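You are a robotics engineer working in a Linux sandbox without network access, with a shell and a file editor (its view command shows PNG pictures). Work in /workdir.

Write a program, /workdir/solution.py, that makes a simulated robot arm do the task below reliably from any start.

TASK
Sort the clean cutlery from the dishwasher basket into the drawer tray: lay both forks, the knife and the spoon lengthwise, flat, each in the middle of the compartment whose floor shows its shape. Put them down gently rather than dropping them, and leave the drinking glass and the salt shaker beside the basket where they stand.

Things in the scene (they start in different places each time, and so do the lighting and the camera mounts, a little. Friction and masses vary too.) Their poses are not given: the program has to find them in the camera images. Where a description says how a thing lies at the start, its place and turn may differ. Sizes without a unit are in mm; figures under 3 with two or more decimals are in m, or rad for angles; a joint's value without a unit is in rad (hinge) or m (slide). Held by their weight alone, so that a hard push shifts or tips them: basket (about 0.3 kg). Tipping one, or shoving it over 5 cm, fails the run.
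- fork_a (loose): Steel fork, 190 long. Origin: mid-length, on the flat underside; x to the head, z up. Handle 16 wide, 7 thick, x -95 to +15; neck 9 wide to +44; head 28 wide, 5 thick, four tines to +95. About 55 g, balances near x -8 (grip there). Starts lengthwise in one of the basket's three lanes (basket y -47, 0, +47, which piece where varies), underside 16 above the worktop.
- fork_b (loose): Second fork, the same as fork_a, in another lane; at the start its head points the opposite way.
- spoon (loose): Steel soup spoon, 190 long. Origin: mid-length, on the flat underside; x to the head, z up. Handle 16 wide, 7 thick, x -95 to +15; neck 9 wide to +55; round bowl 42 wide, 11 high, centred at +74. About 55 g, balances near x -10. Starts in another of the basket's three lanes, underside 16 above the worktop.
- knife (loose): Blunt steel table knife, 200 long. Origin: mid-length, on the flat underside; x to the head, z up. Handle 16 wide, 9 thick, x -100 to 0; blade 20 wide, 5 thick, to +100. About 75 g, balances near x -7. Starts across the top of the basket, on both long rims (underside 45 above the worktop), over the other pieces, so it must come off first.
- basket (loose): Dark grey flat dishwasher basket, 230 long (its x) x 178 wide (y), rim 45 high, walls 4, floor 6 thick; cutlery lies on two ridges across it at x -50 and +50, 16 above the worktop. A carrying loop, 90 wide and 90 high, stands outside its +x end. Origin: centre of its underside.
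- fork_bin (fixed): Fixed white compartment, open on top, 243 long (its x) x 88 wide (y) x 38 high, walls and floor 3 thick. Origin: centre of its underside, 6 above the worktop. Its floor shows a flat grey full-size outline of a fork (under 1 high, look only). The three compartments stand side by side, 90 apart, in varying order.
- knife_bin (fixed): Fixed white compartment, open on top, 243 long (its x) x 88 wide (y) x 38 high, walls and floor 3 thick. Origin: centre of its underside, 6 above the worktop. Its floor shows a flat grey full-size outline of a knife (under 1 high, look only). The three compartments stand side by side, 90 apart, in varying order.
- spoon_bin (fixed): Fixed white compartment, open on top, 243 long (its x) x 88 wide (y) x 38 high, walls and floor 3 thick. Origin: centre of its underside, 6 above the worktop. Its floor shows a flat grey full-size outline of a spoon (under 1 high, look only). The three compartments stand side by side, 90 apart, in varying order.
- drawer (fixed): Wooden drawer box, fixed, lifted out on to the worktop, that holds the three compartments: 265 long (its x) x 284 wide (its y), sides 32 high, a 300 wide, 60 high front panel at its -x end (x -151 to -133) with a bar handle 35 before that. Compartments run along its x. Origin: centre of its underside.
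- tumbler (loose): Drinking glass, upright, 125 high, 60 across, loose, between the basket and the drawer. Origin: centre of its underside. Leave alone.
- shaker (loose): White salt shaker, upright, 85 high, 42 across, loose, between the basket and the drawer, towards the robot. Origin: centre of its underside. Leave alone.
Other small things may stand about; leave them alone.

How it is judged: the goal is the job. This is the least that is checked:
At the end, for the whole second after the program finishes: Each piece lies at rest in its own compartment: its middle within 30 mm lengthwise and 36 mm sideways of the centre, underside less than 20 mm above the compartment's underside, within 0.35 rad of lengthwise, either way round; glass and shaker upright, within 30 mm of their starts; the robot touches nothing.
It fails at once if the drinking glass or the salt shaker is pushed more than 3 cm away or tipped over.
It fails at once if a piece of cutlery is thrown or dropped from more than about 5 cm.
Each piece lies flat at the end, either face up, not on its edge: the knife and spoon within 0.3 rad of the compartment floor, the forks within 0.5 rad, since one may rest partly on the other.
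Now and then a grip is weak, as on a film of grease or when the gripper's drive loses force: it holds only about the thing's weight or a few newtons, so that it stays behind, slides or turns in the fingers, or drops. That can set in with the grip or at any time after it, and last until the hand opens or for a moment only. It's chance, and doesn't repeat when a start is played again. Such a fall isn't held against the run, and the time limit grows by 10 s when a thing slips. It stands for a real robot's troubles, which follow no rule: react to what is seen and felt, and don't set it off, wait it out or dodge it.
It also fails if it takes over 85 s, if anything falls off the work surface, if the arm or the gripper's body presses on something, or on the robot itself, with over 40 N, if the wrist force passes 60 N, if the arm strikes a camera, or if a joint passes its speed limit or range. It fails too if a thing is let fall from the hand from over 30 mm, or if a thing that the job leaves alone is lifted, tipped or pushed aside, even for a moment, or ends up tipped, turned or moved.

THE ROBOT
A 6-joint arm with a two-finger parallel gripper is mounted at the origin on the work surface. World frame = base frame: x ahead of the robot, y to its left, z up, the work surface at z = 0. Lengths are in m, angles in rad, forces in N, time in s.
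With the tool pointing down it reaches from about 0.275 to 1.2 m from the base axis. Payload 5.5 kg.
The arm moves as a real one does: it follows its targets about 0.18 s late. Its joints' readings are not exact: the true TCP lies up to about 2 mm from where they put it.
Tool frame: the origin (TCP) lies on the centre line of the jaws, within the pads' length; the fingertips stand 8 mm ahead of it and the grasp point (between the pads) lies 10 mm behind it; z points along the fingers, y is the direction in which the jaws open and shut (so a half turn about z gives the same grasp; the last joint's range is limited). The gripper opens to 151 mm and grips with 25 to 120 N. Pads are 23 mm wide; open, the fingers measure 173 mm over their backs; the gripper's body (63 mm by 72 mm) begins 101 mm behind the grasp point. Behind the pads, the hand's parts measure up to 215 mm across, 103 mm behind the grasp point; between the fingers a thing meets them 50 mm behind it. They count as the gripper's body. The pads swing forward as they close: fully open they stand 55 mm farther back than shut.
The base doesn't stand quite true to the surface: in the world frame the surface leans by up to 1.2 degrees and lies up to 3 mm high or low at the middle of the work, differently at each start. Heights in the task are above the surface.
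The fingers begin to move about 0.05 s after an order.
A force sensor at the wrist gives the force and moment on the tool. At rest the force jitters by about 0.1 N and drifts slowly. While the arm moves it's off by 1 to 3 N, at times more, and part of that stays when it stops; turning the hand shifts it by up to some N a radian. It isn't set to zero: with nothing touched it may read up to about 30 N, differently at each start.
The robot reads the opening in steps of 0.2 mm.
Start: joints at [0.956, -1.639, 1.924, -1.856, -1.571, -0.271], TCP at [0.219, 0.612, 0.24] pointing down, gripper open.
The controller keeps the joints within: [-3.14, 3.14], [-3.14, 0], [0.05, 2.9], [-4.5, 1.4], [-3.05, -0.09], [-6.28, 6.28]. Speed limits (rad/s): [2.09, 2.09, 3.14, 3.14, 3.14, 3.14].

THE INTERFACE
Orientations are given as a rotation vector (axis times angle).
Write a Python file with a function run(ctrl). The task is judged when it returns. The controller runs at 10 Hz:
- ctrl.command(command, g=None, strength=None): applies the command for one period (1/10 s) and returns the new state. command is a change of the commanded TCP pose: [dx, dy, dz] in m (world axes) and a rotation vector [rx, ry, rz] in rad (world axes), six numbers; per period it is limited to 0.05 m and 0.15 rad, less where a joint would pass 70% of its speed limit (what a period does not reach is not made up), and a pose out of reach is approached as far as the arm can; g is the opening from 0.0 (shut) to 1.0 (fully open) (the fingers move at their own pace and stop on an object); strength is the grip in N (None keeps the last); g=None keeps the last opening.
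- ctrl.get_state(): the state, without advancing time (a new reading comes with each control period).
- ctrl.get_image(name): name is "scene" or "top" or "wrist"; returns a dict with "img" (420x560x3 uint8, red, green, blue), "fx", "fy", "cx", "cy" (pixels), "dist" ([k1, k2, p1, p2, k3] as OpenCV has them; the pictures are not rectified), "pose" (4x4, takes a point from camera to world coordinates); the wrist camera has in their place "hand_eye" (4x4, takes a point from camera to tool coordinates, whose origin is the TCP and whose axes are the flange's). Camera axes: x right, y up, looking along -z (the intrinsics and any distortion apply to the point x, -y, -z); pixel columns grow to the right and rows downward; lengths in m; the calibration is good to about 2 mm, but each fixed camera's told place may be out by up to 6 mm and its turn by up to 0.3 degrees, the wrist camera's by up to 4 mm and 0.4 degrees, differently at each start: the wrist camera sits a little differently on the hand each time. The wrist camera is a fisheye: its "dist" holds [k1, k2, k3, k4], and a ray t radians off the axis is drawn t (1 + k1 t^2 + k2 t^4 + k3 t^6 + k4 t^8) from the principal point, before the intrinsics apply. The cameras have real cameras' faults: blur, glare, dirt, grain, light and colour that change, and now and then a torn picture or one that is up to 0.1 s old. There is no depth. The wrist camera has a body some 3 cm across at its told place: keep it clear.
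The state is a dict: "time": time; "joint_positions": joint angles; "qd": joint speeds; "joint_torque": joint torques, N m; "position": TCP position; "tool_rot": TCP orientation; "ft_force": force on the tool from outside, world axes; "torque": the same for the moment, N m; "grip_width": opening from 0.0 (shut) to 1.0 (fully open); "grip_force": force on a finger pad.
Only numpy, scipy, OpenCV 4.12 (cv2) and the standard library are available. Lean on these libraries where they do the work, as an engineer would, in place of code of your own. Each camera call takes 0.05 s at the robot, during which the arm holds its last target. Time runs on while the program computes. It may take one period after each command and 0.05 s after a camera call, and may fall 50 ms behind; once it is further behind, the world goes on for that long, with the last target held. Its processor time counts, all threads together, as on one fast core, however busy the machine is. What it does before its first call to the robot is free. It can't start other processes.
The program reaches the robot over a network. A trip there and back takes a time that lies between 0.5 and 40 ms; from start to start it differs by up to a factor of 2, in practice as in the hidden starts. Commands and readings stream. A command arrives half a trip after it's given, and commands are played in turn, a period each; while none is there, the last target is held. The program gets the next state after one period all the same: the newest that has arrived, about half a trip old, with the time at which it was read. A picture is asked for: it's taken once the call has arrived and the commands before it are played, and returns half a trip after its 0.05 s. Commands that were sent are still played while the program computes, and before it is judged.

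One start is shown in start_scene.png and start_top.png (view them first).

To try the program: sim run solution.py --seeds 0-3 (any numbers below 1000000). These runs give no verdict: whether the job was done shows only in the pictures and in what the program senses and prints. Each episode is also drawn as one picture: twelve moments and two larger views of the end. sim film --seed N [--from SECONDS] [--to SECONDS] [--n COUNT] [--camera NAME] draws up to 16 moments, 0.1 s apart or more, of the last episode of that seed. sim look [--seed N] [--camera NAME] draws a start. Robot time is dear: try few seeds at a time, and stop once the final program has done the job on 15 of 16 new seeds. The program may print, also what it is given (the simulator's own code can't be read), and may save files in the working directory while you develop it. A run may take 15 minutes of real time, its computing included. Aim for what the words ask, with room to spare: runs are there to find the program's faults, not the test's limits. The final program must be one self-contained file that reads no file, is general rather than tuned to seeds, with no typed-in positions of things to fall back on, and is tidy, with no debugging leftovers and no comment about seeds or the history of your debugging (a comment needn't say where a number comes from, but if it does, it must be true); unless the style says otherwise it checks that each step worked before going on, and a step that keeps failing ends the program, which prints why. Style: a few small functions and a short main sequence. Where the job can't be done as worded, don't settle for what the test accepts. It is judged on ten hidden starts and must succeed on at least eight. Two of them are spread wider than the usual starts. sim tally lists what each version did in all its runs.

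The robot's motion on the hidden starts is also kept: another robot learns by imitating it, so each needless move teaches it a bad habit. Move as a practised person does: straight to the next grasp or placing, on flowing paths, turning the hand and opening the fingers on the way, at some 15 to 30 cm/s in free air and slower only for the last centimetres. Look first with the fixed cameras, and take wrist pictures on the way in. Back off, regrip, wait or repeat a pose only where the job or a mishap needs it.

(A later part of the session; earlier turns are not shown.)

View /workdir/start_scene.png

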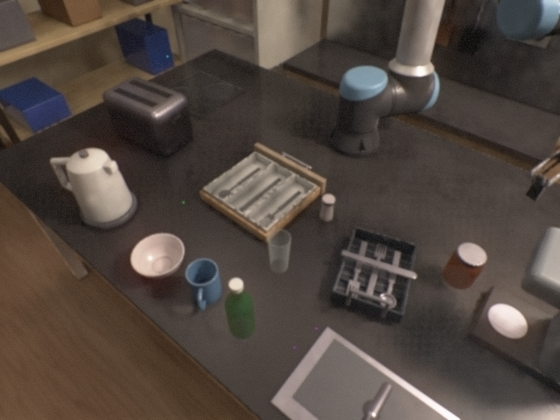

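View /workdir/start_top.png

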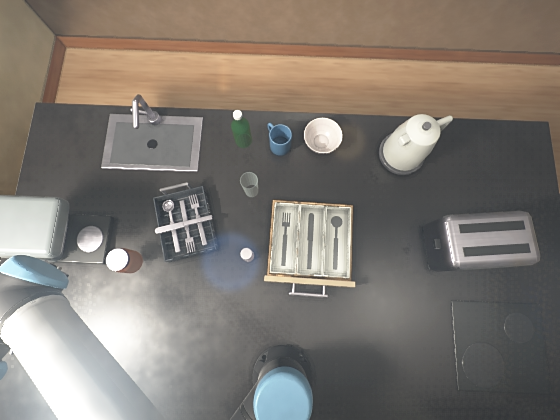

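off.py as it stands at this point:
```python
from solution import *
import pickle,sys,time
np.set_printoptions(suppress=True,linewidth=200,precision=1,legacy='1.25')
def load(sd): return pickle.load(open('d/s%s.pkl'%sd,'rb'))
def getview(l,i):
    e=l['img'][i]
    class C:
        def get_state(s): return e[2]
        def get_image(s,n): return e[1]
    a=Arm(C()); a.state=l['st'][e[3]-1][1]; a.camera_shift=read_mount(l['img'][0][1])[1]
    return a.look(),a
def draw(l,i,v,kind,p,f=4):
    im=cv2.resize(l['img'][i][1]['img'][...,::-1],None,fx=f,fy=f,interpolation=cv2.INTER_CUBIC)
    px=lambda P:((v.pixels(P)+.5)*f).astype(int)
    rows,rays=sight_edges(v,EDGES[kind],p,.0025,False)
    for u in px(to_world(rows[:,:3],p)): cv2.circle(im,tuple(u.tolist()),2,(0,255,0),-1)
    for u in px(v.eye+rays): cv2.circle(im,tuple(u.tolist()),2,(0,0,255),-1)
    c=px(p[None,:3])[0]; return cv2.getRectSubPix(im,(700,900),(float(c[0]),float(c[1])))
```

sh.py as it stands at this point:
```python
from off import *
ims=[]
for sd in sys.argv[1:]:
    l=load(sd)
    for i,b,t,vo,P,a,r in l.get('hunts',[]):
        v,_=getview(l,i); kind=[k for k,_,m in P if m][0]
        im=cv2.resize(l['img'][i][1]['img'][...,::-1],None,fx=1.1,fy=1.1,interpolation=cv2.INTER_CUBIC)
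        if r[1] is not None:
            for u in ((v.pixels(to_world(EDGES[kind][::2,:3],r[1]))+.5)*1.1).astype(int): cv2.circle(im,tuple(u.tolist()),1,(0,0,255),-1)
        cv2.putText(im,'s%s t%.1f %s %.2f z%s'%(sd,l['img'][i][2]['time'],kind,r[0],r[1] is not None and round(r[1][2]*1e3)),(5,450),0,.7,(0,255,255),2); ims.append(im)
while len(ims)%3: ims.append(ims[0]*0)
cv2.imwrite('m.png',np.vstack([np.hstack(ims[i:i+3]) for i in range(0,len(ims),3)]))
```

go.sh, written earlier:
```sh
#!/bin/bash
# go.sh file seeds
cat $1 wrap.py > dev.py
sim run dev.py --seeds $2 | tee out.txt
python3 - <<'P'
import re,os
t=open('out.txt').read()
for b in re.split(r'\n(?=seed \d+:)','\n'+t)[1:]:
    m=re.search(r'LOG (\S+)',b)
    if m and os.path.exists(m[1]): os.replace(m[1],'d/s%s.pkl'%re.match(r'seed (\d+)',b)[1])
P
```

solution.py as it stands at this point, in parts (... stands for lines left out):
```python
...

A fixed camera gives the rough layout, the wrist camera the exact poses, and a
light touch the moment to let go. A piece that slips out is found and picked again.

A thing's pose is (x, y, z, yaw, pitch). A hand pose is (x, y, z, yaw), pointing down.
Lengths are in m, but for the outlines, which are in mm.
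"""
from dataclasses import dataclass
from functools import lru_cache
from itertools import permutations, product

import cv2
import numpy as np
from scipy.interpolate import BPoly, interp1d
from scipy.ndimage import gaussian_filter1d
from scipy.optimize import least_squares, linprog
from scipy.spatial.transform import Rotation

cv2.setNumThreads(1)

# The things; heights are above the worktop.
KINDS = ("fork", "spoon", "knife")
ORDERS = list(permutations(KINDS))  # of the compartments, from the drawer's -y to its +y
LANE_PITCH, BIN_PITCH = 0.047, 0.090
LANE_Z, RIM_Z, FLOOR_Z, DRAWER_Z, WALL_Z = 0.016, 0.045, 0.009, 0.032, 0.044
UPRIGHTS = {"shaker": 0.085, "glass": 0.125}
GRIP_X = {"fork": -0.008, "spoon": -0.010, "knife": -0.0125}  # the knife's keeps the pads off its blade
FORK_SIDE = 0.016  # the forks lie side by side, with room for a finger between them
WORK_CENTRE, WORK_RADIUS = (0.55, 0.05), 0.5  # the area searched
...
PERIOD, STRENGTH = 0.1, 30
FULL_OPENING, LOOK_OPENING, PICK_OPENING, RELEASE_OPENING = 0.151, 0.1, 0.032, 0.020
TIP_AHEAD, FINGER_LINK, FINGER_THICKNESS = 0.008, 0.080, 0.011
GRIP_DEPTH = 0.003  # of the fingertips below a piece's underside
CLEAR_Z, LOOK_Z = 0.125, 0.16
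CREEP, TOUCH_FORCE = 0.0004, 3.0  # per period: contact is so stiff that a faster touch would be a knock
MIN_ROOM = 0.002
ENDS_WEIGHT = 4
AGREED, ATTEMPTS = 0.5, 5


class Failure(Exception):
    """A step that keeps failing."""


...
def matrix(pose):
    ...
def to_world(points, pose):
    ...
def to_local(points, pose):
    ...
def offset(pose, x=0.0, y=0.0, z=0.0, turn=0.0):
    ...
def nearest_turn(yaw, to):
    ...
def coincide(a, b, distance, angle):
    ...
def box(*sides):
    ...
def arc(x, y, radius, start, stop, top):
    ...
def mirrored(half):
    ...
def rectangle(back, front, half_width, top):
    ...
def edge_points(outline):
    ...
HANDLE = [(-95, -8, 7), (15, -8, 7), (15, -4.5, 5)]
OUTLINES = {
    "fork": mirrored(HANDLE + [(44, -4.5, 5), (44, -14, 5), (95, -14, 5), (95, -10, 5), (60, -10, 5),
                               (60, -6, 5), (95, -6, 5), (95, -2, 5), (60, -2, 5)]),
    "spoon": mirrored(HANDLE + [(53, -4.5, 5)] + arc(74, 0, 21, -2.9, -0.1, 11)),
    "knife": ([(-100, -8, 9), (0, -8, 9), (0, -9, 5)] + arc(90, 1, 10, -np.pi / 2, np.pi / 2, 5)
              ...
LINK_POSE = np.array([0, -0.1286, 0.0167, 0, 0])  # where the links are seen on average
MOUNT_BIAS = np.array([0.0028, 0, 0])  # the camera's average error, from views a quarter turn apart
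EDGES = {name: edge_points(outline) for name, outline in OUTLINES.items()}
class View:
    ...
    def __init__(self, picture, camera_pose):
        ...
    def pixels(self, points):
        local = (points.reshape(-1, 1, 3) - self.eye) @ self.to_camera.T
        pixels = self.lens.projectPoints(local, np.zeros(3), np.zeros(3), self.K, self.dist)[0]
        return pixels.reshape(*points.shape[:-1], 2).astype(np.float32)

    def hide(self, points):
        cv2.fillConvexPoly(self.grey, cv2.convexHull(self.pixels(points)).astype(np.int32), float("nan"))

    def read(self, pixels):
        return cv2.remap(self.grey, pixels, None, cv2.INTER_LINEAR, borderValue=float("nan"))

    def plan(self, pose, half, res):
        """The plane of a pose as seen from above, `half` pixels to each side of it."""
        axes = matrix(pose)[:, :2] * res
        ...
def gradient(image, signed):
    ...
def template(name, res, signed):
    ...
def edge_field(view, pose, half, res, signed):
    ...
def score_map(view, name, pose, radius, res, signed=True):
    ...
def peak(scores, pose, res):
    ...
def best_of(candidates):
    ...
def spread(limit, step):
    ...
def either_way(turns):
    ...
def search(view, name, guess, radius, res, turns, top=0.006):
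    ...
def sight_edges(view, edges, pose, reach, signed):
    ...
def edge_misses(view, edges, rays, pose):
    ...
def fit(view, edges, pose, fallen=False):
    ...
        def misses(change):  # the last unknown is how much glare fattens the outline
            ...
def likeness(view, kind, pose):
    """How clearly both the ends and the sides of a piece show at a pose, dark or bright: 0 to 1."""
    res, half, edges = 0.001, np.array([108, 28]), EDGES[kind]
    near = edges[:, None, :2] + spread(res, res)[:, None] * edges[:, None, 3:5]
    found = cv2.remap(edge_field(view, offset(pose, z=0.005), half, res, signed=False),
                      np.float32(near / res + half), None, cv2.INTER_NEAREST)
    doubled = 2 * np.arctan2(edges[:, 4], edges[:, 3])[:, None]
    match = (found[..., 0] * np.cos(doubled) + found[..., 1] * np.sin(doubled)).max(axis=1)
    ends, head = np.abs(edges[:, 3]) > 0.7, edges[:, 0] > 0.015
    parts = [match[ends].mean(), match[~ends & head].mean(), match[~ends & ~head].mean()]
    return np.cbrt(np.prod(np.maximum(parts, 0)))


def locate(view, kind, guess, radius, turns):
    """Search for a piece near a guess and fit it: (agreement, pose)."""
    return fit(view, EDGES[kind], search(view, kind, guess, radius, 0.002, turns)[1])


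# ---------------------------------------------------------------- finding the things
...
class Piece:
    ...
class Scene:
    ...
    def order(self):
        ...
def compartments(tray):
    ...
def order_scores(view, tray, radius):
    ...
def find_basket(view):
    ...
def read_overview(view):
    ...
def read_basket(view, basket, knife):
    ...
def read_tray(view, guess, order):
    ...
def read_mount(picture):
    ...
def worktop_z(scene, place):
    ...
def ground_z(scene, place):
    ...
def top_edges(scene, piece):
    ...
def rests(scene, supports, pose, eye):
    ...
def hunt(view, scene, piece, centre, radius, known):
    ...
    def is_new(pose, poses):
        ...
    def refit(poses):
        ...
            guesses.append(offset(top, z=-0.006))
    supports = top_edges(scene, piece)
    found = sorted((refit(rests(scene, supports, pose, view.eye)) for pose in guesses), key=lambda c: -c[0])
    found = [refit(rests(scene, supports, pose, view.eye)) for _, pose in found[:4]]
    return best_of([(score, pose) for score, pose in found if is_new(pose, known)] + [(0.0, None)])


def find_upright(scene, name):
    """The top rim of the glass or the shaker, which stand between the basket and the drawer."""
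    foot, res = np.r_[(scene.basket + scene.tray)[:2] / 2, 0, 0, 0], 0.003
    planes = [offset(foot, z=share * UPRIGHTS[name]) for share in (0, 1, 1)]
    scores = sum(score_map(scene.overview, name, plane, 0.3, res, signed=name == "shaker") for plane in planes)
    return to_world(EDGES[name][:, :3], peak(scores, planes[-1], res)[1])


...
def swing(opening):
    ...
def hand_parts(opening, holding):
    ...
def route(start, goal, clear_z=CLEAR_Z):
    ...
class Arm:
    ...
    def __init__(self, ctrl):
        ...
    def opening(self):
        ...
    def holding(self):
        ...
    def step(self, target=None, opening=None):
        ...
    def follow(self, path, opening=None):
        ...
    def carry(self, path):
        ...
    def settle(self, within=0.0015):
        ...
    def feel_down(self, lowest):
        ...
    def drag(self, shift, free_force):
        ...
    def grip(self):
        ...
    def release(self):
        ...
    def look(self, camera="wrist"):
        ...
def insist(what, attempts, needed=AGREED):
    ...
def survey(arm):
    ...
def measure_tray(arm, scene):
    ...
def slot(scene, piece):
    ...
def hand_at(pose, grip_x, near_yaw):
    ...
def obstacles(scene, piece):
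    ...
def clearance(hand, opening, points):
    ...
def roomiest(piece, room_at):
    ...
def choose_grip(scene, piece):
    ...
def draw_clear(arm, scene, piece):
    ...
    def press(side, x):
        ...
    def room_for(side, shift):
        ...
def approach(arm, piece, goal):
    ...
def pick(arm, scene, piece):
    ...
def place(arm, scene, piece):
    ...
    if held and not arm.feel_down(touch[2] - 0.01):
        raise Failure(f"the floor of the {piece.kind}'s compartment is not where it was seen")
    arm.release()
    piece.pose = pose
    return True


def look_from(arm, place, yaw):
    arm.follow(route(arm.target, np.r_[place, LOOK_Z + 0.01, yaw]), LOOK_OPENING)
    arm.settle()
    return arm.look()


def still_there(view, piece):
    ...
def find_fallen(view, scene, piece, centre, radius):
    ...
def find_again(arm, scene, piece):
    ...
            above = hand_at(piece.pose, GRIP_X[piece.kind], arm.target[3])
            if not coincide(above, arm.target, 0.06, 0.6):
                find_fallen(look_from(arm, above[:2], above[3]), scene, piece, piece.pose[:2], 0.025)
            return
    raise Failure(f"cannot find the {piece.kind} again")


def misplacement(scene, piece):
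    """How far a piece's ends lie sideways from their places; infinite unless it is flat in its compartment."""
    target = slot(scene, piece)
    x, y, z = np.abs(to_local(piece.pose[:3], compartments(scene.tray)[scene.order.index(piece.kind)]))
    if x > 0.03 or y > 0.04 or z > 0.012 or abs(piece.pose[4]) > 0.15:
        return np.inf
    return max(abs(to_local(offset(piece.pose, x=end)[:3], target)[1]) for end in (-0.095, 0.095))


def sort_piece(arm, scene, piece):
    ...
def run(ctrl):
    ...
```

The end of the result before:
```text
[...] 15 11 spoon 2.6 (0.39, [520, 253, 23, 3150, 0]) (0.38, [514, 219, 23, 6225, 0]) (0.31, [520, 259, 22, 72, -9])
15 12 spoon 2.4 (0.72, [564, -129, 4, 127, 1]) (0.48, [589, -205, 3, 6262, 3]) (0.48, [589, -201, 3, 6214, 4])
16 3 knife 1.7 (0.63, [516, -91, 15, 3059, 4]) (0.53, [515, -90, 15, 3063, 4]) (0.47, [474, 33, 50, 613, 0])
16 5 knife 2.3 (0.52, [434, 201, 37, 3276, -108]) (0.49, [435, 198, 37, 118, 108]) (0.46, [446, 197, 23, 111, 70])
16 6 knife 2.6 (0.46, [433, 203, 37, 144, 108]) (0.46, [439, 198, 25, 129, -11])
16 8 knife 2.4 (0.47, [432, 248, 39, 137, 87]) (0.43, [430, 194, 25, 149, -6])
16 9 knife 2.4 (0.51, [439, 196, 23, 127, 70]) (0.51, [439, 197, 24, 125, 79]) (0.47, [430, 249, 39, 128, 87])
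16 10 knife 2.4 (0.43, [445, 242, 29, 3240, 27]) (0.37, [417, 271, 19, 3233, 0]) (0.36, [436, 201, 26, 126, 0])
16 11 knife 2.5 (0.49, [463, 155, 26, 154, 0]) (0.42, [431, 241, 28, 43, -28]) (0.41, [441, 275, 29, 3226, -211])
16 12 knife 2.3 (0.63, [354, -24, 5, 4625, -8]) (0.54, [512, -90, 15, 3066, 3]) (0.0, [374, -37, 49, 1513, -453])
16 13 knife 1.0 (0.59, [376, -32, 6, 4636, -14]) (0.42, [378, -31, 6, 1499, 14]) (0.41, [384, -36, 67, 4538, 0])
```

```bash
cd /workdir; python3 - <<'E'
s=open('solution.py').read()
def rep(a,b):
    global s
    assert s.count(a)==1,a
    s=s.replace(a,b)
def between(a,b,new):
    global s
    i=s.index(a);j=s.index(b,i); s=s[:i]+new+s[j:]
rep("from dataclasses","from copy import copy\nfrom dataclasses")
rep('''    def read(self''','''    def without(self, points):
        """A copy in which the edges through some points are hidden."""
        result = copy(self)
        result.grey = self.grey.copy()
        for pixel in np.round(self.pixels(points)).astype(int).tolist():
            cv2.circle(result.grey, pixel, 2, float("nan"), cv2.FILLED)
        return result

    def read(self''')
between("    ends, head = np.abs","def locate(",'''    ends, head = np.abs(edges[:, 3]) > 0.7, edges[:, 0] > 0.015
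    seen = found.any(axis=(1, 2))
    parts = [match[part].sum() / max(seen[part].sum(), 0.6 * part.sum()) for part in (ends, ~ends & head, ~ends & ~head)]
    return np.cbrt(np.prod(np.maximum(parts, 0)))


''')
between("def hunt(","def find_upright",'''def hunt(view, scene, piece, centre, radius, outlines):
    """A fallen piece anywhere round a point, by the edges that nothing else explains: (likeness, pose)."""
    def refit(pose):
        fitted = [fit(view, EDGES[piece.kind], rest, fallen=True)[1] for rest in rests(scene, supports, pose, view.eye)]
        return best_of((likeness(unexplained, piece.kind, pose), pose) for pose in fitted)

    supports = top_edges(scene, piece)
    painted = [to_world(EDGES[kind][:, :3] * [1, 1, 0], pose)
               for kind, pose in zip(scene.order, compartments(scene.tray)) if kind in outlines]
    unexplained, peaks, guesses, res = view.without(np.vstack([supports] + painted)), [], [], 0.0025
    for z, yaw in product((0.015, 0.042), np.arange(0, 2 * np.pi, 0.07)):
        plane = np.r_[centre, z, yaw, 0]
        scores = score_map(unexplained, piece.kind, plane, radius, res, signed=False)
        peaks += [peak(scores, plane, res) for _ in range(2)]
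    for _, top in sorted(peaks, key=lambda candidate: -candidate[0]):
        if len(guesses) < 12 and not any(coincide(top, other, 0.006, 0.06) for other in guesses):
            guesses.append(offset(top, z=-0.006))
    return best_of(refit(pose) for _, pose in sorted(map(refit, guesses), key=lambda candidate: -candidate[0])[:4])


''')
open('solution.py','w').write(s)
E
cat > t8.py <<'E'
from off import *
import solution
ims=[]
for sd in sys.argv[1:]:
    l=load(sd)
    for i,b,t,vo,P,a,r in l.get('hunts',[]):
        v,_=getview(l,i); ps=[Piece(k,p) for k,p,m in P]; pc=ps[[m for _,_,m in P].index(True)]
        sc=Scene(None,b,t,vo,ps); out=[]
        bo=solution.best_of
        def b2(c):
            global last
            c=list(c); last=c; return bo(c)
        solution.best_of=b2
        t0=time.time();r=hunt(v,sc,pc,a[0],a[1],KINDS); solution.best_of=bo
        c=sorted(last,key=lambda c:-c[0]); c=[c[0]]+[x for x in c if np.linalg.norm((x[1]-c[0][1])[:2])>.02]
        print(sd,i,pc.kind,round(time.time()-t0,1),*[(round(float(q),2),(p*1e3).round().astype(int).tolist()) for q,p in c[:2] if p is not None])
        if sd=='16' and i==3: cv2.imwrite('m.png',np.hstack([draw(l,i,v,'knife',r[1]),cv2.resize(np.nan_to_num(v.without(top_edges(sc,pc)).grey)[...,None].repeat(3,2).astype('u1'),(1200,900))]))
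E
python3 t8.py 10 11 12 13 15 16
```

View /workdir/m.png

```text
10 5 fork 1.1 (0.0, [524, -236, 27, 3156, 199]) (0.0, [508, 4, 10, 6252, 0])
10 6 fork 0.4 (0.23, [481, 4, 10, 0, 0]) (0.0, [507, -5, 10, 3076, 0])
10 7 fork 1.1 (0.55, [521, -57, 9, 3071, 0]) (0.0, [532, -146, 28, 3186, 199])
10 8 fork 0.5 (0.19, [601, -98, 39, 53, -321]) (0.1, [604, -134, 41, 6184, -303])
11 5 spoon 1.0 (0.7, [479, -6, -4, 6170, 1])
11 7 fork 1.1 (0.77, [599, 194, 11, 2333, 0])
12 5 fork 1.0 (0.82, [508, 125, 2, 474, 4])
12 7 fork 1.1 (0.76, [498, 376, 15, 3677, 0])
13 6 fork 1.1 (0.7, [572, -70, 8, 6217, 2]) (0.0, [613, -51, 8, 100, 1])
13 7 fork 1.1 (0.52, [571, -90, 8, 6138, 2]) (0.0, [606, -195, 7, 143, 1])
13 10 spoon 1.0 (0.49, [592, -102, 8, 259, 0]) (0.36, [618, -191, 7, 178, 0])
13 10 spoon 0.4 (0.76, [590, -81, 8, 6243, 2])
13 11 spoon 1.0 (0.4, [324, 121, 1, 6156, 2]) (0.36, [506, 59, 0, 2959, -3])
13 12 spoon 1.0 (0.34, [720, -34, 31, 1642, 0]) (0.31, [622, -55, 25, 67, -185])
13 13 spoon 1.1 (0.37, [584, 152, 46, 4414, 0]) (0.33, [611, 171, 28, 1167, -235])
13 14 spoon 1.0 (0.32, [626, -46, 27, 301, -202])
15 3 knife 1.4 (0.75, [566, 67, -2, 5927, 7])
15 4 knife 0.9 (0.8, [567, 68, -3, 5927, 8])
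15 5 knife 2.1 (0.82, [562, 53, -3, 6076, 7])
15 8 spoon 2.0 (0.61, [567, -132, 20, 144, 183]) (0.39, [592, -6, 6, 16, 3])
15 9 spoon 1.4 (0.41, [432, -1, 55, 1837, 0]) (0.37, [314, 125, -1, 6073, 6])
15 10 spoon 1.9 (0.25, [619, -97, 23, 51, -199]) (0.0, [569, -101, 25, 3482, 231])
15 11 spoon 1.9 (0.25, [666, 393, 2, 4825, 14]) (0.0, [612, 28, 14, 4, -182])
15 12 spoon 2.2 (0.56, [560, -133, 4, 78, 2]) (0.31, [620, -8, 24, -5, -205])
16 3 knife 2.3 (0.79, [481, 38, 50, 612, 0])
16 5 knife 2.0 (0.44, [585, 381, 1, 3109, 3])
16 6 knife 1.9 (0.32, [540, 368, 0, 3112, 7]) (0.22, [486, 353, 0, 3041, 8])
16 8 knife 1.9 (0.42, [586, 381, 0, 3116, 6])
16 9 knife 1.9 (0.3, [546, 327, 1, 6247, -5])
16 10 knife 2.0 (0.0, [711, 330, 2, 21, -4]) (0.0, [751, 334, 2, 3160, 4])
16 11 knife 1.9 (0.38, [588, 332, 1, 3329, 1])
16 12 knife 2.2 (0.59, [495, -125, 15, 6185, -3]) (0.5, [519, -33, 14, 3049, 3])
16 13 knife 1.0 (0.28, [344, -40, 38, 4635, 332])
```

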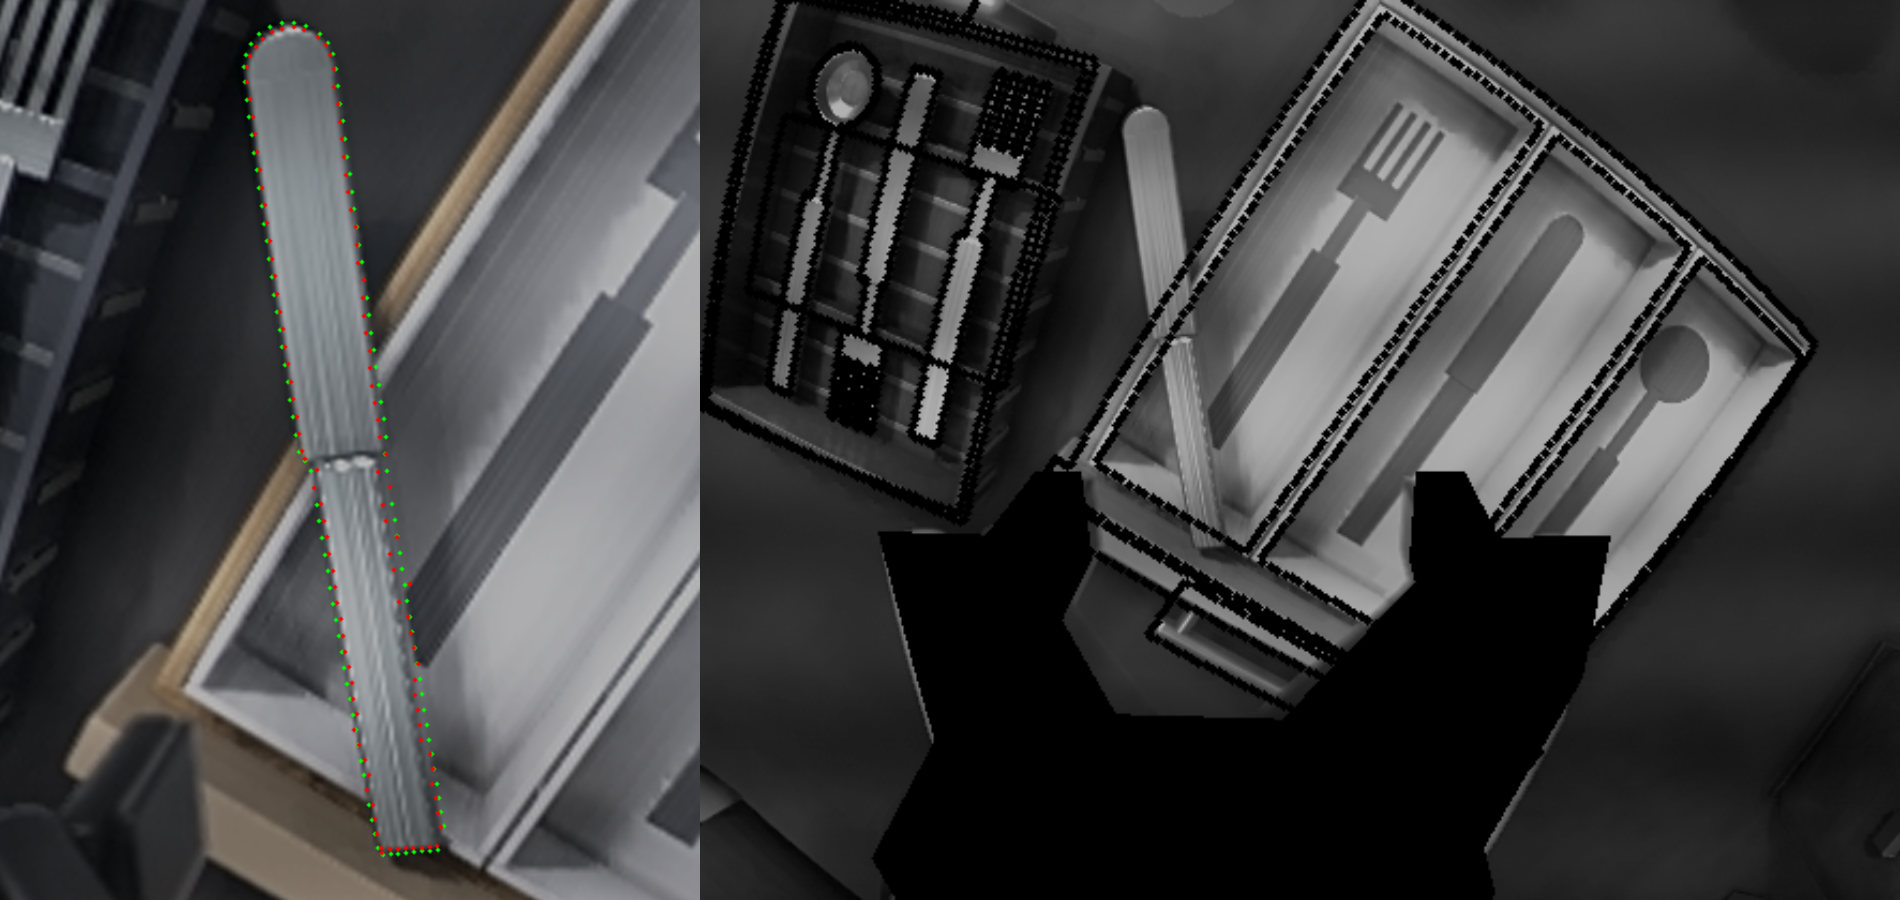

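```bash
cd /workdir; python3 - <<'E'
s=open('solution.py').read()
def rep(a,b):
    global s
    assert s.count(a)==1,a
    s=s.replace(a,b)
def between(a,b,new):
    global s
    i=s.index(a);j=s.index(b,i); s=s[:i]+new+s[j:]
rep("from copy import copy\n","")
rep("from scipy.spatial.tr","from scipy.spatial import KDTree\nfrom scipy.spatial.tr")
between("    def without(","    def read(self","")
between("    seen = found.any","    return np.cbrt","    parts = [match[part].mean() for part in (ends, ~ends & head, ~ends & ~head)]\n")
between("def hunt(","def find_upright",'''def hunt(view, scene, piece, centre, radius, outlines):
    """A fallen piece anywhere round a point, told from known things and the named outlines: (score, pose)."""
    def novelty(pose):  # 1 down to 0, as more and more of its edges are those of something else
        known = known_edges.query(view.pixels(to_world(edges[:, :3], pose)))[0] < 2.6
        return np.interp(known.mean(), [0.35, 0.85], [1, 0])

    def refit(pose):
        fitted = [fit(view, edges, rest, fallen=True)[1] for rest in rests(scene, supports, pose, view.eye)]
        return best_of((likeness(view, piece.kind, pose) * novelty(pose), pose) for pose in fitted)

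    edges, supports = EDGES[piece.kind], top_edges(scene, piece)
    painted = [to_world(EDGES[kind][:, :3] * [1, 1, 0], pose)
               for kind, pose in zip(scene.order, compartments(scene.tray)) if kind in outlines]
    known_edges, peaks, guesses, res = KDTree(view.pixels(np.vstack([supports] + painted))), [], [], 0.0025
    for z, yaw in product((0.015, 0.042), np.arange(0, 2 * np.pi, 0.07)):
        plane = np.r_[centre, z, yaw, 0]
        scores = score_map(view, piece.kind, plane, radius, res, signed=False)
        peaks += [peak(scores, plane, res) for _ in range(3)]
    for _, top in sorted(peaks, key=lambda candidate: -candidate[0]):
        pose = offset(top, z=-0.006)
        if len(guesses) < 14 and novelty(pose) > 0.4 and not any(coincide(pose, g, 0.008, 0.08) for g in guesses):
            guesses.append(pose)
    ranked = sorted(map(refit, guesses), key=lambda candidate: -candidate[0])
    return best_of([refit(pose) for _, pose in ranked[:4]] + [(0.0, piece.pose)])


''')
open('solution.py','w').write(s)
E
sed -i '/^        if sd==/d' t8.py; python3 t8.py 10 11 12 13 15 16
```

```text
10 5 fork 2.2 (0.52, [519, -57, 9, 3061, 0]) (0.18, [497, -199, 9, 6092, 0])
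10 6 fork 0.9 (0.0, [529, 9, 44, 3069, 0]) (0.0, [485, 9, 29, -35, -215])
10 7 fork 2.2 (0.41, [521, -57, 9, 3071, 0]) (0.24, [501, -28, 10, -44, 0])
10 8 fork 1.0 (0.0, [622, -91, 42, 1608, -111]) (0.0, [624, -123, 9, 4696, 1])
11 5 spoon 2.1 (0.7, [478, -6, -4, 6170, 1]) (0.34, [575, -91, 29, 1814, 0])
11 7 fork 1.9 (0.71, [599, 194, 11, 2333, 0]) (0.18, [617, 227, 14, 5794, -56])
12 5 fork 2.3 (0.82, [508, 125, 2, 474, 5]) (0.0, [523, -12, 31, 2994, -204])
12 7 fork 2.0 (0.74, [498, 376, 15, 3677, 0]) (0.0, [485, 412, 15, 3438, 0])
13 6 fork 2.3 (0.65, [572, -70, 8, 6217, 2]) (0.0, [499, 150, 17, -409, 0])
13 7 fork 2.3 (0.7, [572, -84, 8, 6209, 2]) (0.14, [617, -246, 7, -46, 2])
13 10 spoon 2.3 (0.75, [589, -81, 8, -38, 2]) (0.0, [531, 190, 17, -313, 0])
13 10 spoon 0.8 (0.74, [589, -81, 8, 6245, 2]) (0.0, [531, 190, 17, -313, 0])
13 11 spoon 2.2 (0.57, [589, -80, 8, 6243, 2]) (0.38, [455, 147, 42, 4278, -190])
13 12 spoon 2.4 (0.68, [591, -82, 8, -38, 1]) (0.0, [531, 190, 17, -313, 0])
13 13 spoon 2.2 (0.32, [602, 160, 33, 1287, 158]) (0.28, [479, 205, 32, 1163, 176])
13 14 spoon 2.2 (0.65, [588, -81, 8, 6235, 2]) (0.0, [531, 190, 17, -313, 0])
15 3 knife 2.4 (0.68, [566, 67, -2, 5927, 7]) (0.46, [577, -28, 6, 152, 1])
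15 4 knife 0.8 (0.78, [567, 68, -3, 5927, 8])
15 5 knife 2.3 (0.78, [562, 53, -3, 6076, 7]) (0.45, [607, 41, 15, 2936, 189])
15 8 spoon 2.4 (0.72, [564, -129, 4, 125, 1]) (0.0, [505, 164, 16, -88, 0])
15 9 spoon 2.2 (0.47, [565, -131, 21, 133, 187]) (0.38, [432, -1, 55, 1837, 0])
15 10 spoon 2.5 (0.61, [562, -132, 4, 134, 1]) (0.0, [505, 164, 16, -88, 0])
15 11 spoon 2.4 (0.28, [514, 219, 23, 6227, 0]) (0.25, [510, 15, 32, 3313, -314])
15 12 spoon 2.5 (0.72, [564, -129, 4, 127, 1]) (0.0, [505, 164, 16, -88, 0])
16 3 knife 2.2 (0.47, [474, 33, 50, 613, 0]) (0.42, [489, 47, 47, 668, 444])
16 5 knife 1.9 (0.33, [440, 246, 29, 3301, 27]) (0.32, [440, 274, 19, 3234, 0])
16 6 knife 1.9 (0.35, [428, 247, 39, 3257, -87]) (0.31, [434, 273, 24, 71, -92])
16 8 knife 1.4 (0.42, [440, 245, 28, 3274, 21]) (0.35, [551, 191, 48, 4802, 0])
16 9 knife 1.4 (0.32, [429, 245, 39, 3222, -87]) (0.28, [438, 205, 26, 3222, 0])
16 10 knife 1.4 (0.34, [434, 241, 29, 3237, 27]) (0.33, [417, 271, 19, 3233, 0])
16 11 knife 1.9 (0.41, [431, 241, 23, 3251, 105]) (0.35, [432, 273, 39, 63, 109])
16 12 knife 2.1 (0.5, [509, -111, 15, 3063, 3]) (0.23, [355, -31, 54, 4619, -509])
16 13 knife 1.0 (0.36, [384, -36, 67, 4538, 0]) (0.25, [368, -17, 67, 1292, 0])
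```

```bash
cd /workdir; python3 - <<'E'
s=open('solution.py').read()
def rep(a,b):
    global s
    assert s.count(a)==1,a
    s=s.replace(a,b)
def between(a,b,new):
    global s
    i=s.index(a);j=s.index(b,i); s=s[:i]+new+s[j:]
rep("product((0.015, 0.042)","product((0.015, 0.046)")
rep("plane = np.r_[centre, z, yaw, 0]","plane = np.r_[centre, worktop_z(scene, centre) + z, yaw, 0]")
rep("[refit(pose) for _, pose in ranked[:4]]","[refit(offset(pose, x=x)) for _, pose in ranked[:3] for x in spread(0.007, 0.007)]")
between("def look_from(","def misplacement",'''def look_from(arm, hand, opening):
    arm.follow(route(arm.target, hand), opening)
    arm.settle()
    return arm.look()


def still_there(view, piece):
    """Whether a piece lies about where it did, at the same height; if so its pose is updated."""
    agreement, pose = locate(view, piece.kind, piece.pose, 0.012, spread(0.08, 0.04))
    found = agreement > 0.6 and abs(pose[2] - piece.pose[2]) < 0.008 and likeness(view, piece.kind, pose) > 0.4
    if found:
        piece.pose[[0, 1, 3]] = pose[[0, 1, 3]]
    return found


def look_round(arm, scene, piece, place, yaw, radius):
    """Look round a point for a fallen piece, and see whether it has moved the others: (score, pose)."""
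    behind = place - 0.05 * np.array([np.cos(yaw), np.sin(yaw)])  # so that the fingers hide little
    view = look_from(arm, np.r_[behind, LOOK_Z + 0.02, yaw], LOOK_OPENING)
    for other in scene.pieces:
        if other is not piece and not other.placed:
            still_there(view, other)
    if not scene.tray_measured:
        agreement, tray = read_tray(view, scene.tray, scene.order)
        scene.tray = tray if agreement > 0.8 else scene.tray
    score, pose = hunt(view, scene, piece, place, radius, KINDS)
    home = slot(scene, piece)[:2]
    if score < FOUND and np.linalg.norm(place - home) < 0.07:  # then it may lie right on its own outline
        return hunt(view, scene, piece, home, 0.025, set(KINDS) - {piece.kind})
    return score, pose


def find_again(arm, scene, piece):
    """Look for a lost piece: where it lay, if the hand is still over it, then round where it was lost."""
    here, piece.just_seen = arm.target[:2].copy(), True
    if not piece.fallen and np.linalg.norm(here - piece.pose[:2]) < 0.03:
        if still_there(look_from(arm, np.r_[here, max(arm.target[2], CLEAR_Z), arm.target[3]], PICK_OPENING), piece):
            return
    for place in (here, here - [0.1, 0], here + [0.1, 0], scene.basket[:2], scene.tray[:2]):
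        score, pose = look_round(arm, scene, piece, place, arm.target[3], 0.2)
        yaw = nearest_turn(pose[3], arm.target[3])
        sure = score > FOUND + 0.1 and coincide(np.r_[pose[:3], yaw], np.r_[place, 0, arm.target[3]], 0.07, 0.6)
        if score > FOUND - 0.1 and not sure:
            score, pose = look_round(arm, scene, piece, pose[:2], yaw, 0.025)
        if score > FOUND:
            piece.pose, piece.fallen = pose, True
            return
    raise Failure(f"cannot find the {piece.kind} again")


''')
rep("AGREED, ATTEMPTS = 0.5, 5","AGREED, FOUND, ATTEMPTS = 0.5, 0.45, 5")
open('solution.py','w').write(s)
E
sed -i 's/g = 0.125/g = 0.16/' wrap.py; python3 t8.py 10 16 | head -7 | cut -c1-120; (./go.sh solution.py 16-17 "{0:21, 3:24}"; ./go.sh solution.py 18-19 "{1:14, 3:26}"; ./go.sh solution.py 10-10 "{1:17, 4:27}") | grep -v "locate\|read_[mob]\|drawn\|LOG"; python3 sh.py 16 17 18 19 10
```

```text
10 5 fork 2.0 (0.52, [519, -57, 9, 3062, 0]) (0.3, [537, -70, 44, 2948, 0])
10 6 fork 0.8 (0.0, [537, 9, 48, 3079, -401]) (0.0, [480, 9, 28, -6, -199])
10 7 fork 2.0 (0.41, [521, -56, 9, 3071, 0]) (0.23, [501, -28, 10, -43, 0])
10 8 fork 1.0 (0.0, [622, -95, 41, 1613, -103]) (0.0, [624, -121, 9, 4696, 1])
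16 3 knife 2.7 (0.73, [481, 38, 50, 612, 0]) (0.0, [410, 195, 48, 1748, 0])
16 5 knife 2.5 (0.39, [431, 245, 39, 3256, -87]) (0.32, [440, 274, 19, 3234, 0])
16 6 knife 2.6 (0.38, [430, 242, 25, 3232, -14]) (0.28, [438, 205, 26, 3215, 0])
seed 16: stopped at 13.09 s: the force at the wrist passed 60 N (13.09 s, 1.88 s of it while the program computed)
  peaks (forces smoothed over 0.04 s; joint_speed as a share of its limit): {'wrist_N': 64.39, 'joint_speed': 0.31}
  printed:
       INJECT at [454.3  51.3 167.2]
    lost the knife at 6.6 s
        7.7 read_tray (0.96, array([515.4, -94.2,  15. , -77. ,   0. ]))
        9.0 hunt ('knife', 0.67, array([479.9,  35.1,  50. , 552.9,   0. ]))
       grip knife -0.012499999999999931 38.2
            touch True dz -8.9 crept 10.0 w 32.0 F 5.8 SLIP
seed 17: stopped at 24.94 s: the force at the wrist passed 60 N (24.94 s, 4.72 s of it while the program computed)
  peaks (forces smoothed over 0.04 s; joint_speed as a share of its limit): {'wrist_N': 60.85, 'joint_speed': 0.24}
  printed:
       INJECT at [523.8  23.7 165.1]
    lost the knife at 6.8 s
        7.9 read_tray (0.81, array([ 488.8, -144.5,    7.5,  106.9,    0. ]))
        9.4 hunt ('knife', 0.4, array([ 524.4, -269.1,   30.5, 3244.4,    0. ]))
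       11.0 read_tray (0.78, array([ 487.1, -145.9,    7.6,  107.3,    0. ]))
       11.7 hunt ('knife', 0.49, array([ 520.5, -271.4,   42.5, 3278.6,    0. ]))
       grip knife -0.012499999999999931 146.4
            touch False dz -9.6 crept 10.4 w 32.0 F 0.0 SLIP
    lost the knife at 16.2 s
       17.9 read_tray (0.77, array([ 487. , -145.8,    7.4,  107.4,    0. ]))
       18.8 hunt ('knife', 0.44, array([ 506.3, -101.2,   24.9, 3190.4,  190.1]))
       20.3 read_tray (0.85, array([ 488.4, -144.8,    7.5,  106.9,    0. ]))
       20.9 hunt ('knife', 0.5, array([ 505. , -106.9,   42.5, 3241.3,    0. ]))
       grip knife -0.012499999999999931 119.5
            touch False dz -9.6 crept 10.4 w 32.0 F 0.0 
2 run
seed 18: ran (82.9 s, 13.26 s of it while the program computed)
  peaks (forces smoothed over 0.04 s; joint_speed as a share of its limit): {'wrist_N': 53.62, 'joint_speed': 0.28}
  printed:
        7.6 read_tray (0.9, array([613.1, -95.6,  11.9, 107.4,   0. ]))
            touch True dz -0.0 crept 4.8 w 13.7 F 33.7 
       grip spoon None None
            touch True dz -5.5 crept 11.6 w 0.0 F 4.4 
       16.9 draw_clear True
       19.7 hunt ('spoon', 0.78, array([ 460.3,  175.3,   18. , 6236.6,    0. ]))
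       grip spoon None None
            touch True dz -5.6 crept 11.6 w 0.0 F 3.7 
       25.0 draw_clear True
       28.1 hunt ('spoon', 0.8, array([ 461.5,  189. ,   18. , 6235.9,    0. ]))
       grip spoon -0.00999999999999993 9.1
            touch False dz -9.2 crept 10.0 w 32.0 F 0.0 
    lost the spoon at 32.7 s
       35.4 hunt ('spoon', 0.79, array([ 461. ,  190.5,   18. , 6228.2,    0. ]))
       grip spoon -0.00999999999999993 8.0
            touch False dz -9.2 crept 10.0 w 32.0 F 0.0 SLIP
            touch True dz 0.3 crept 11.6 w 13.7 F 36.7 
       INJECT at [593.2 -98.5 176.1]
    lost the fork at 50.8 s
       53.3 hunt ('fork', 0.2, array([ 620.7, -177.9,   12.1, 6216.2,   -1.2]))
       53.9 hunt ('fork', 0.54, array([ 622.3, -187.3,   12.1,   82.1,   -0.9]))
       55.2 hunt ('fork', 0.23, array([ 624.9, -198.2,   12.1, 3146.1,    1. ]))
       55.8 hunt ('fork', 0.58, array([ 622.3, -186.9,   12.1,   80. ,   -0.9]))
       grip fork -0.00799999999999993 11.9
            touch True dz -5.9 crept 6.8 w 32.0 F 3.4 
    lost the fork at 59.6 s
       62.5 hunt ('fork', 0.2, array([ 621.9, -189.9,   12.1,  210.4,   -0.5]))
       63.0 hunt ('fork', 0.51, array([ 622. , -187. ,   12.1,   79.7,   -0.9]))
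       64.2 hunt ('fork', 0.27, array([ 622.7, -204.5,   12.1,   78.9,   -0.9]))
       64.8 hunt ('fork', 0.55, array([ 622.4, -186.9,   12.1,   79.4,   -0.9]))
       grip fork -0.00799999999999993 11.8
            touch True dz -5.9 crept 6.8 w 32.0 F 3.4 
    lost the fork at 68.6 s
       71.6 hunt ('fork', 0.16, array([ 625. , -185. ,   12.1, 3166.9,    1. ]))
       72.1 hunt ('fork', 0.51, array([ 622.1, -187. ,   12.1,   79.3,   -0.9]))
       73.1 hunt ('fork', 0.27, array([ 624.6, -192.8,   12.1,   -4.1,   -1.1]))
       73.7 hunt ('fork', 0.54, array([ 622.3, -186.9,   12.1,   79.5,   -0.9]))
    the fork fell into its compartment and stays there, 17 mm off its place
            touch True dz 17.4 crept 0.4 w 13.7 F 57.0 
    all four pieces are sorted
seed 19: ran (55.16 s, 5.02 s of it while the program computed)
  peaks (forces smoothed over 0.04 s; joint_speed as a share of its limit): {'wrist_N': 35.17, 'joint_speed': 0.32}
  printed:
        7.4 read_tray (0.9, array([471.7, -11.8,   8.8,  70.1,   0. ]))
            touch True dz -0.8 crept 5.6 w 16.1 F 33.7 
       INJECT at [452.6 287.2 146.1]
    lost the fork at 14.7 s
       17.1 hunt ('fork', 0.73, array([464.6, 242. ,   0.2, 206.5,  -0.2]))
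       grip fork None None
            touch True dz -3.7 crept 9.6 w 0.0 F 2.4 SLIP
       22.4 draw_clear True
       25.1 hunt ('fork', 0.77, array([469.3, 222.8,   0.2, 202.5,  -0.2]))
       grip fork -0.00799999999999993 8.9
            touch True dz -4.5 crept 6.0 w 32.0 F 10.8 SLIP
            touch True dz -0.0 crept 16.8 w 13.4 F 32.6 SLIP
       INJECT at [472.8  95.4  94.3]
    lost the fork at 40.9 s
       43.8 hunt ('fork', 0.51, array([ 465.6,   96.6,    9. , 3234.1,    0. ]))
       45.0 hunt ('fork', 0.51, array([ 465.5,   96.7,    9. , 3235.7,    0. ]))
    the fork fell into its compartment and stays there, 5 mm off its place
            touch True dz -1.5 crept 6.4 w 13.7 F 37.9 
    all four pieces are sorted
2 run
seed 10: ran (66.25 s, 7.53 s of it while the program computed)
  peaks (forces smoothed over 0.04 s; joint_speed as a share of its limit): {'wrist_N': 26.02, 'joint_speed': 0.29}
  printed:
        7.5 read_tray (0.91, array([ 497.2, -117.3,    9.4,  -31.1,    0. ]))
            touch True dz 0.4 crept 4.4 w 13.9 F 37.6 
       INJECT at [558.2  59.2 175.5]
    lost the fork at 14.7 s
       17.2 hunt ('fork', 0.54, array([ 518.5,  -56.2,    9.4, 3063.1,    0.2]))
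       18.7 hunt ('fork', 0.48, array([ 518. ,  -58.1,    9.4, 3094.9,    0.2]))
       grip fork None None
            touch True dz -4.9 crept 10.8 w 0.0 F 2.9 SLIP
       24.4 draw_clear True
       27.5 hunt ('fork', 0.59, array([ 519.4,  -29.2,    9.5, 3079.9,    0.2]))
       grip fork -0.00799999999999993 11.9
            touch True dz -5.4 crept 6.4 w 32.0 F 7.7 SLIP
            touch True dz -0.6 crept 12.4 w 13.4 F 31.7 
            touch True dz -0.2 crept 12.0 w 13.7 F 32.1 
       INJECT at [491.  -26.5  90.1]
    lost the spoon at 52.8 s
       55.6 hunt ('spoon', 0.64, array([ 498.7,  -44.9,    9.5, 6291.9,   -0.3]))
       grip spoon None None
            touch True dz -4.1 crept 10.0 w 0.0 F 1.8 SLIP
       60.6 draw_clear True
       63.7 hunt ('spoon', 0.55, array([493.5, -31.2,   9.5,   3.1,  -0.3]))
       64.8 hunt ('spoon', 0.54, array([493.9, -31.2,   9.5,   3.2,  -0.3]))
    the spoon fell into its compartment and stays there, 7 mm off its place
    all four pieces are sorted
1 run
```

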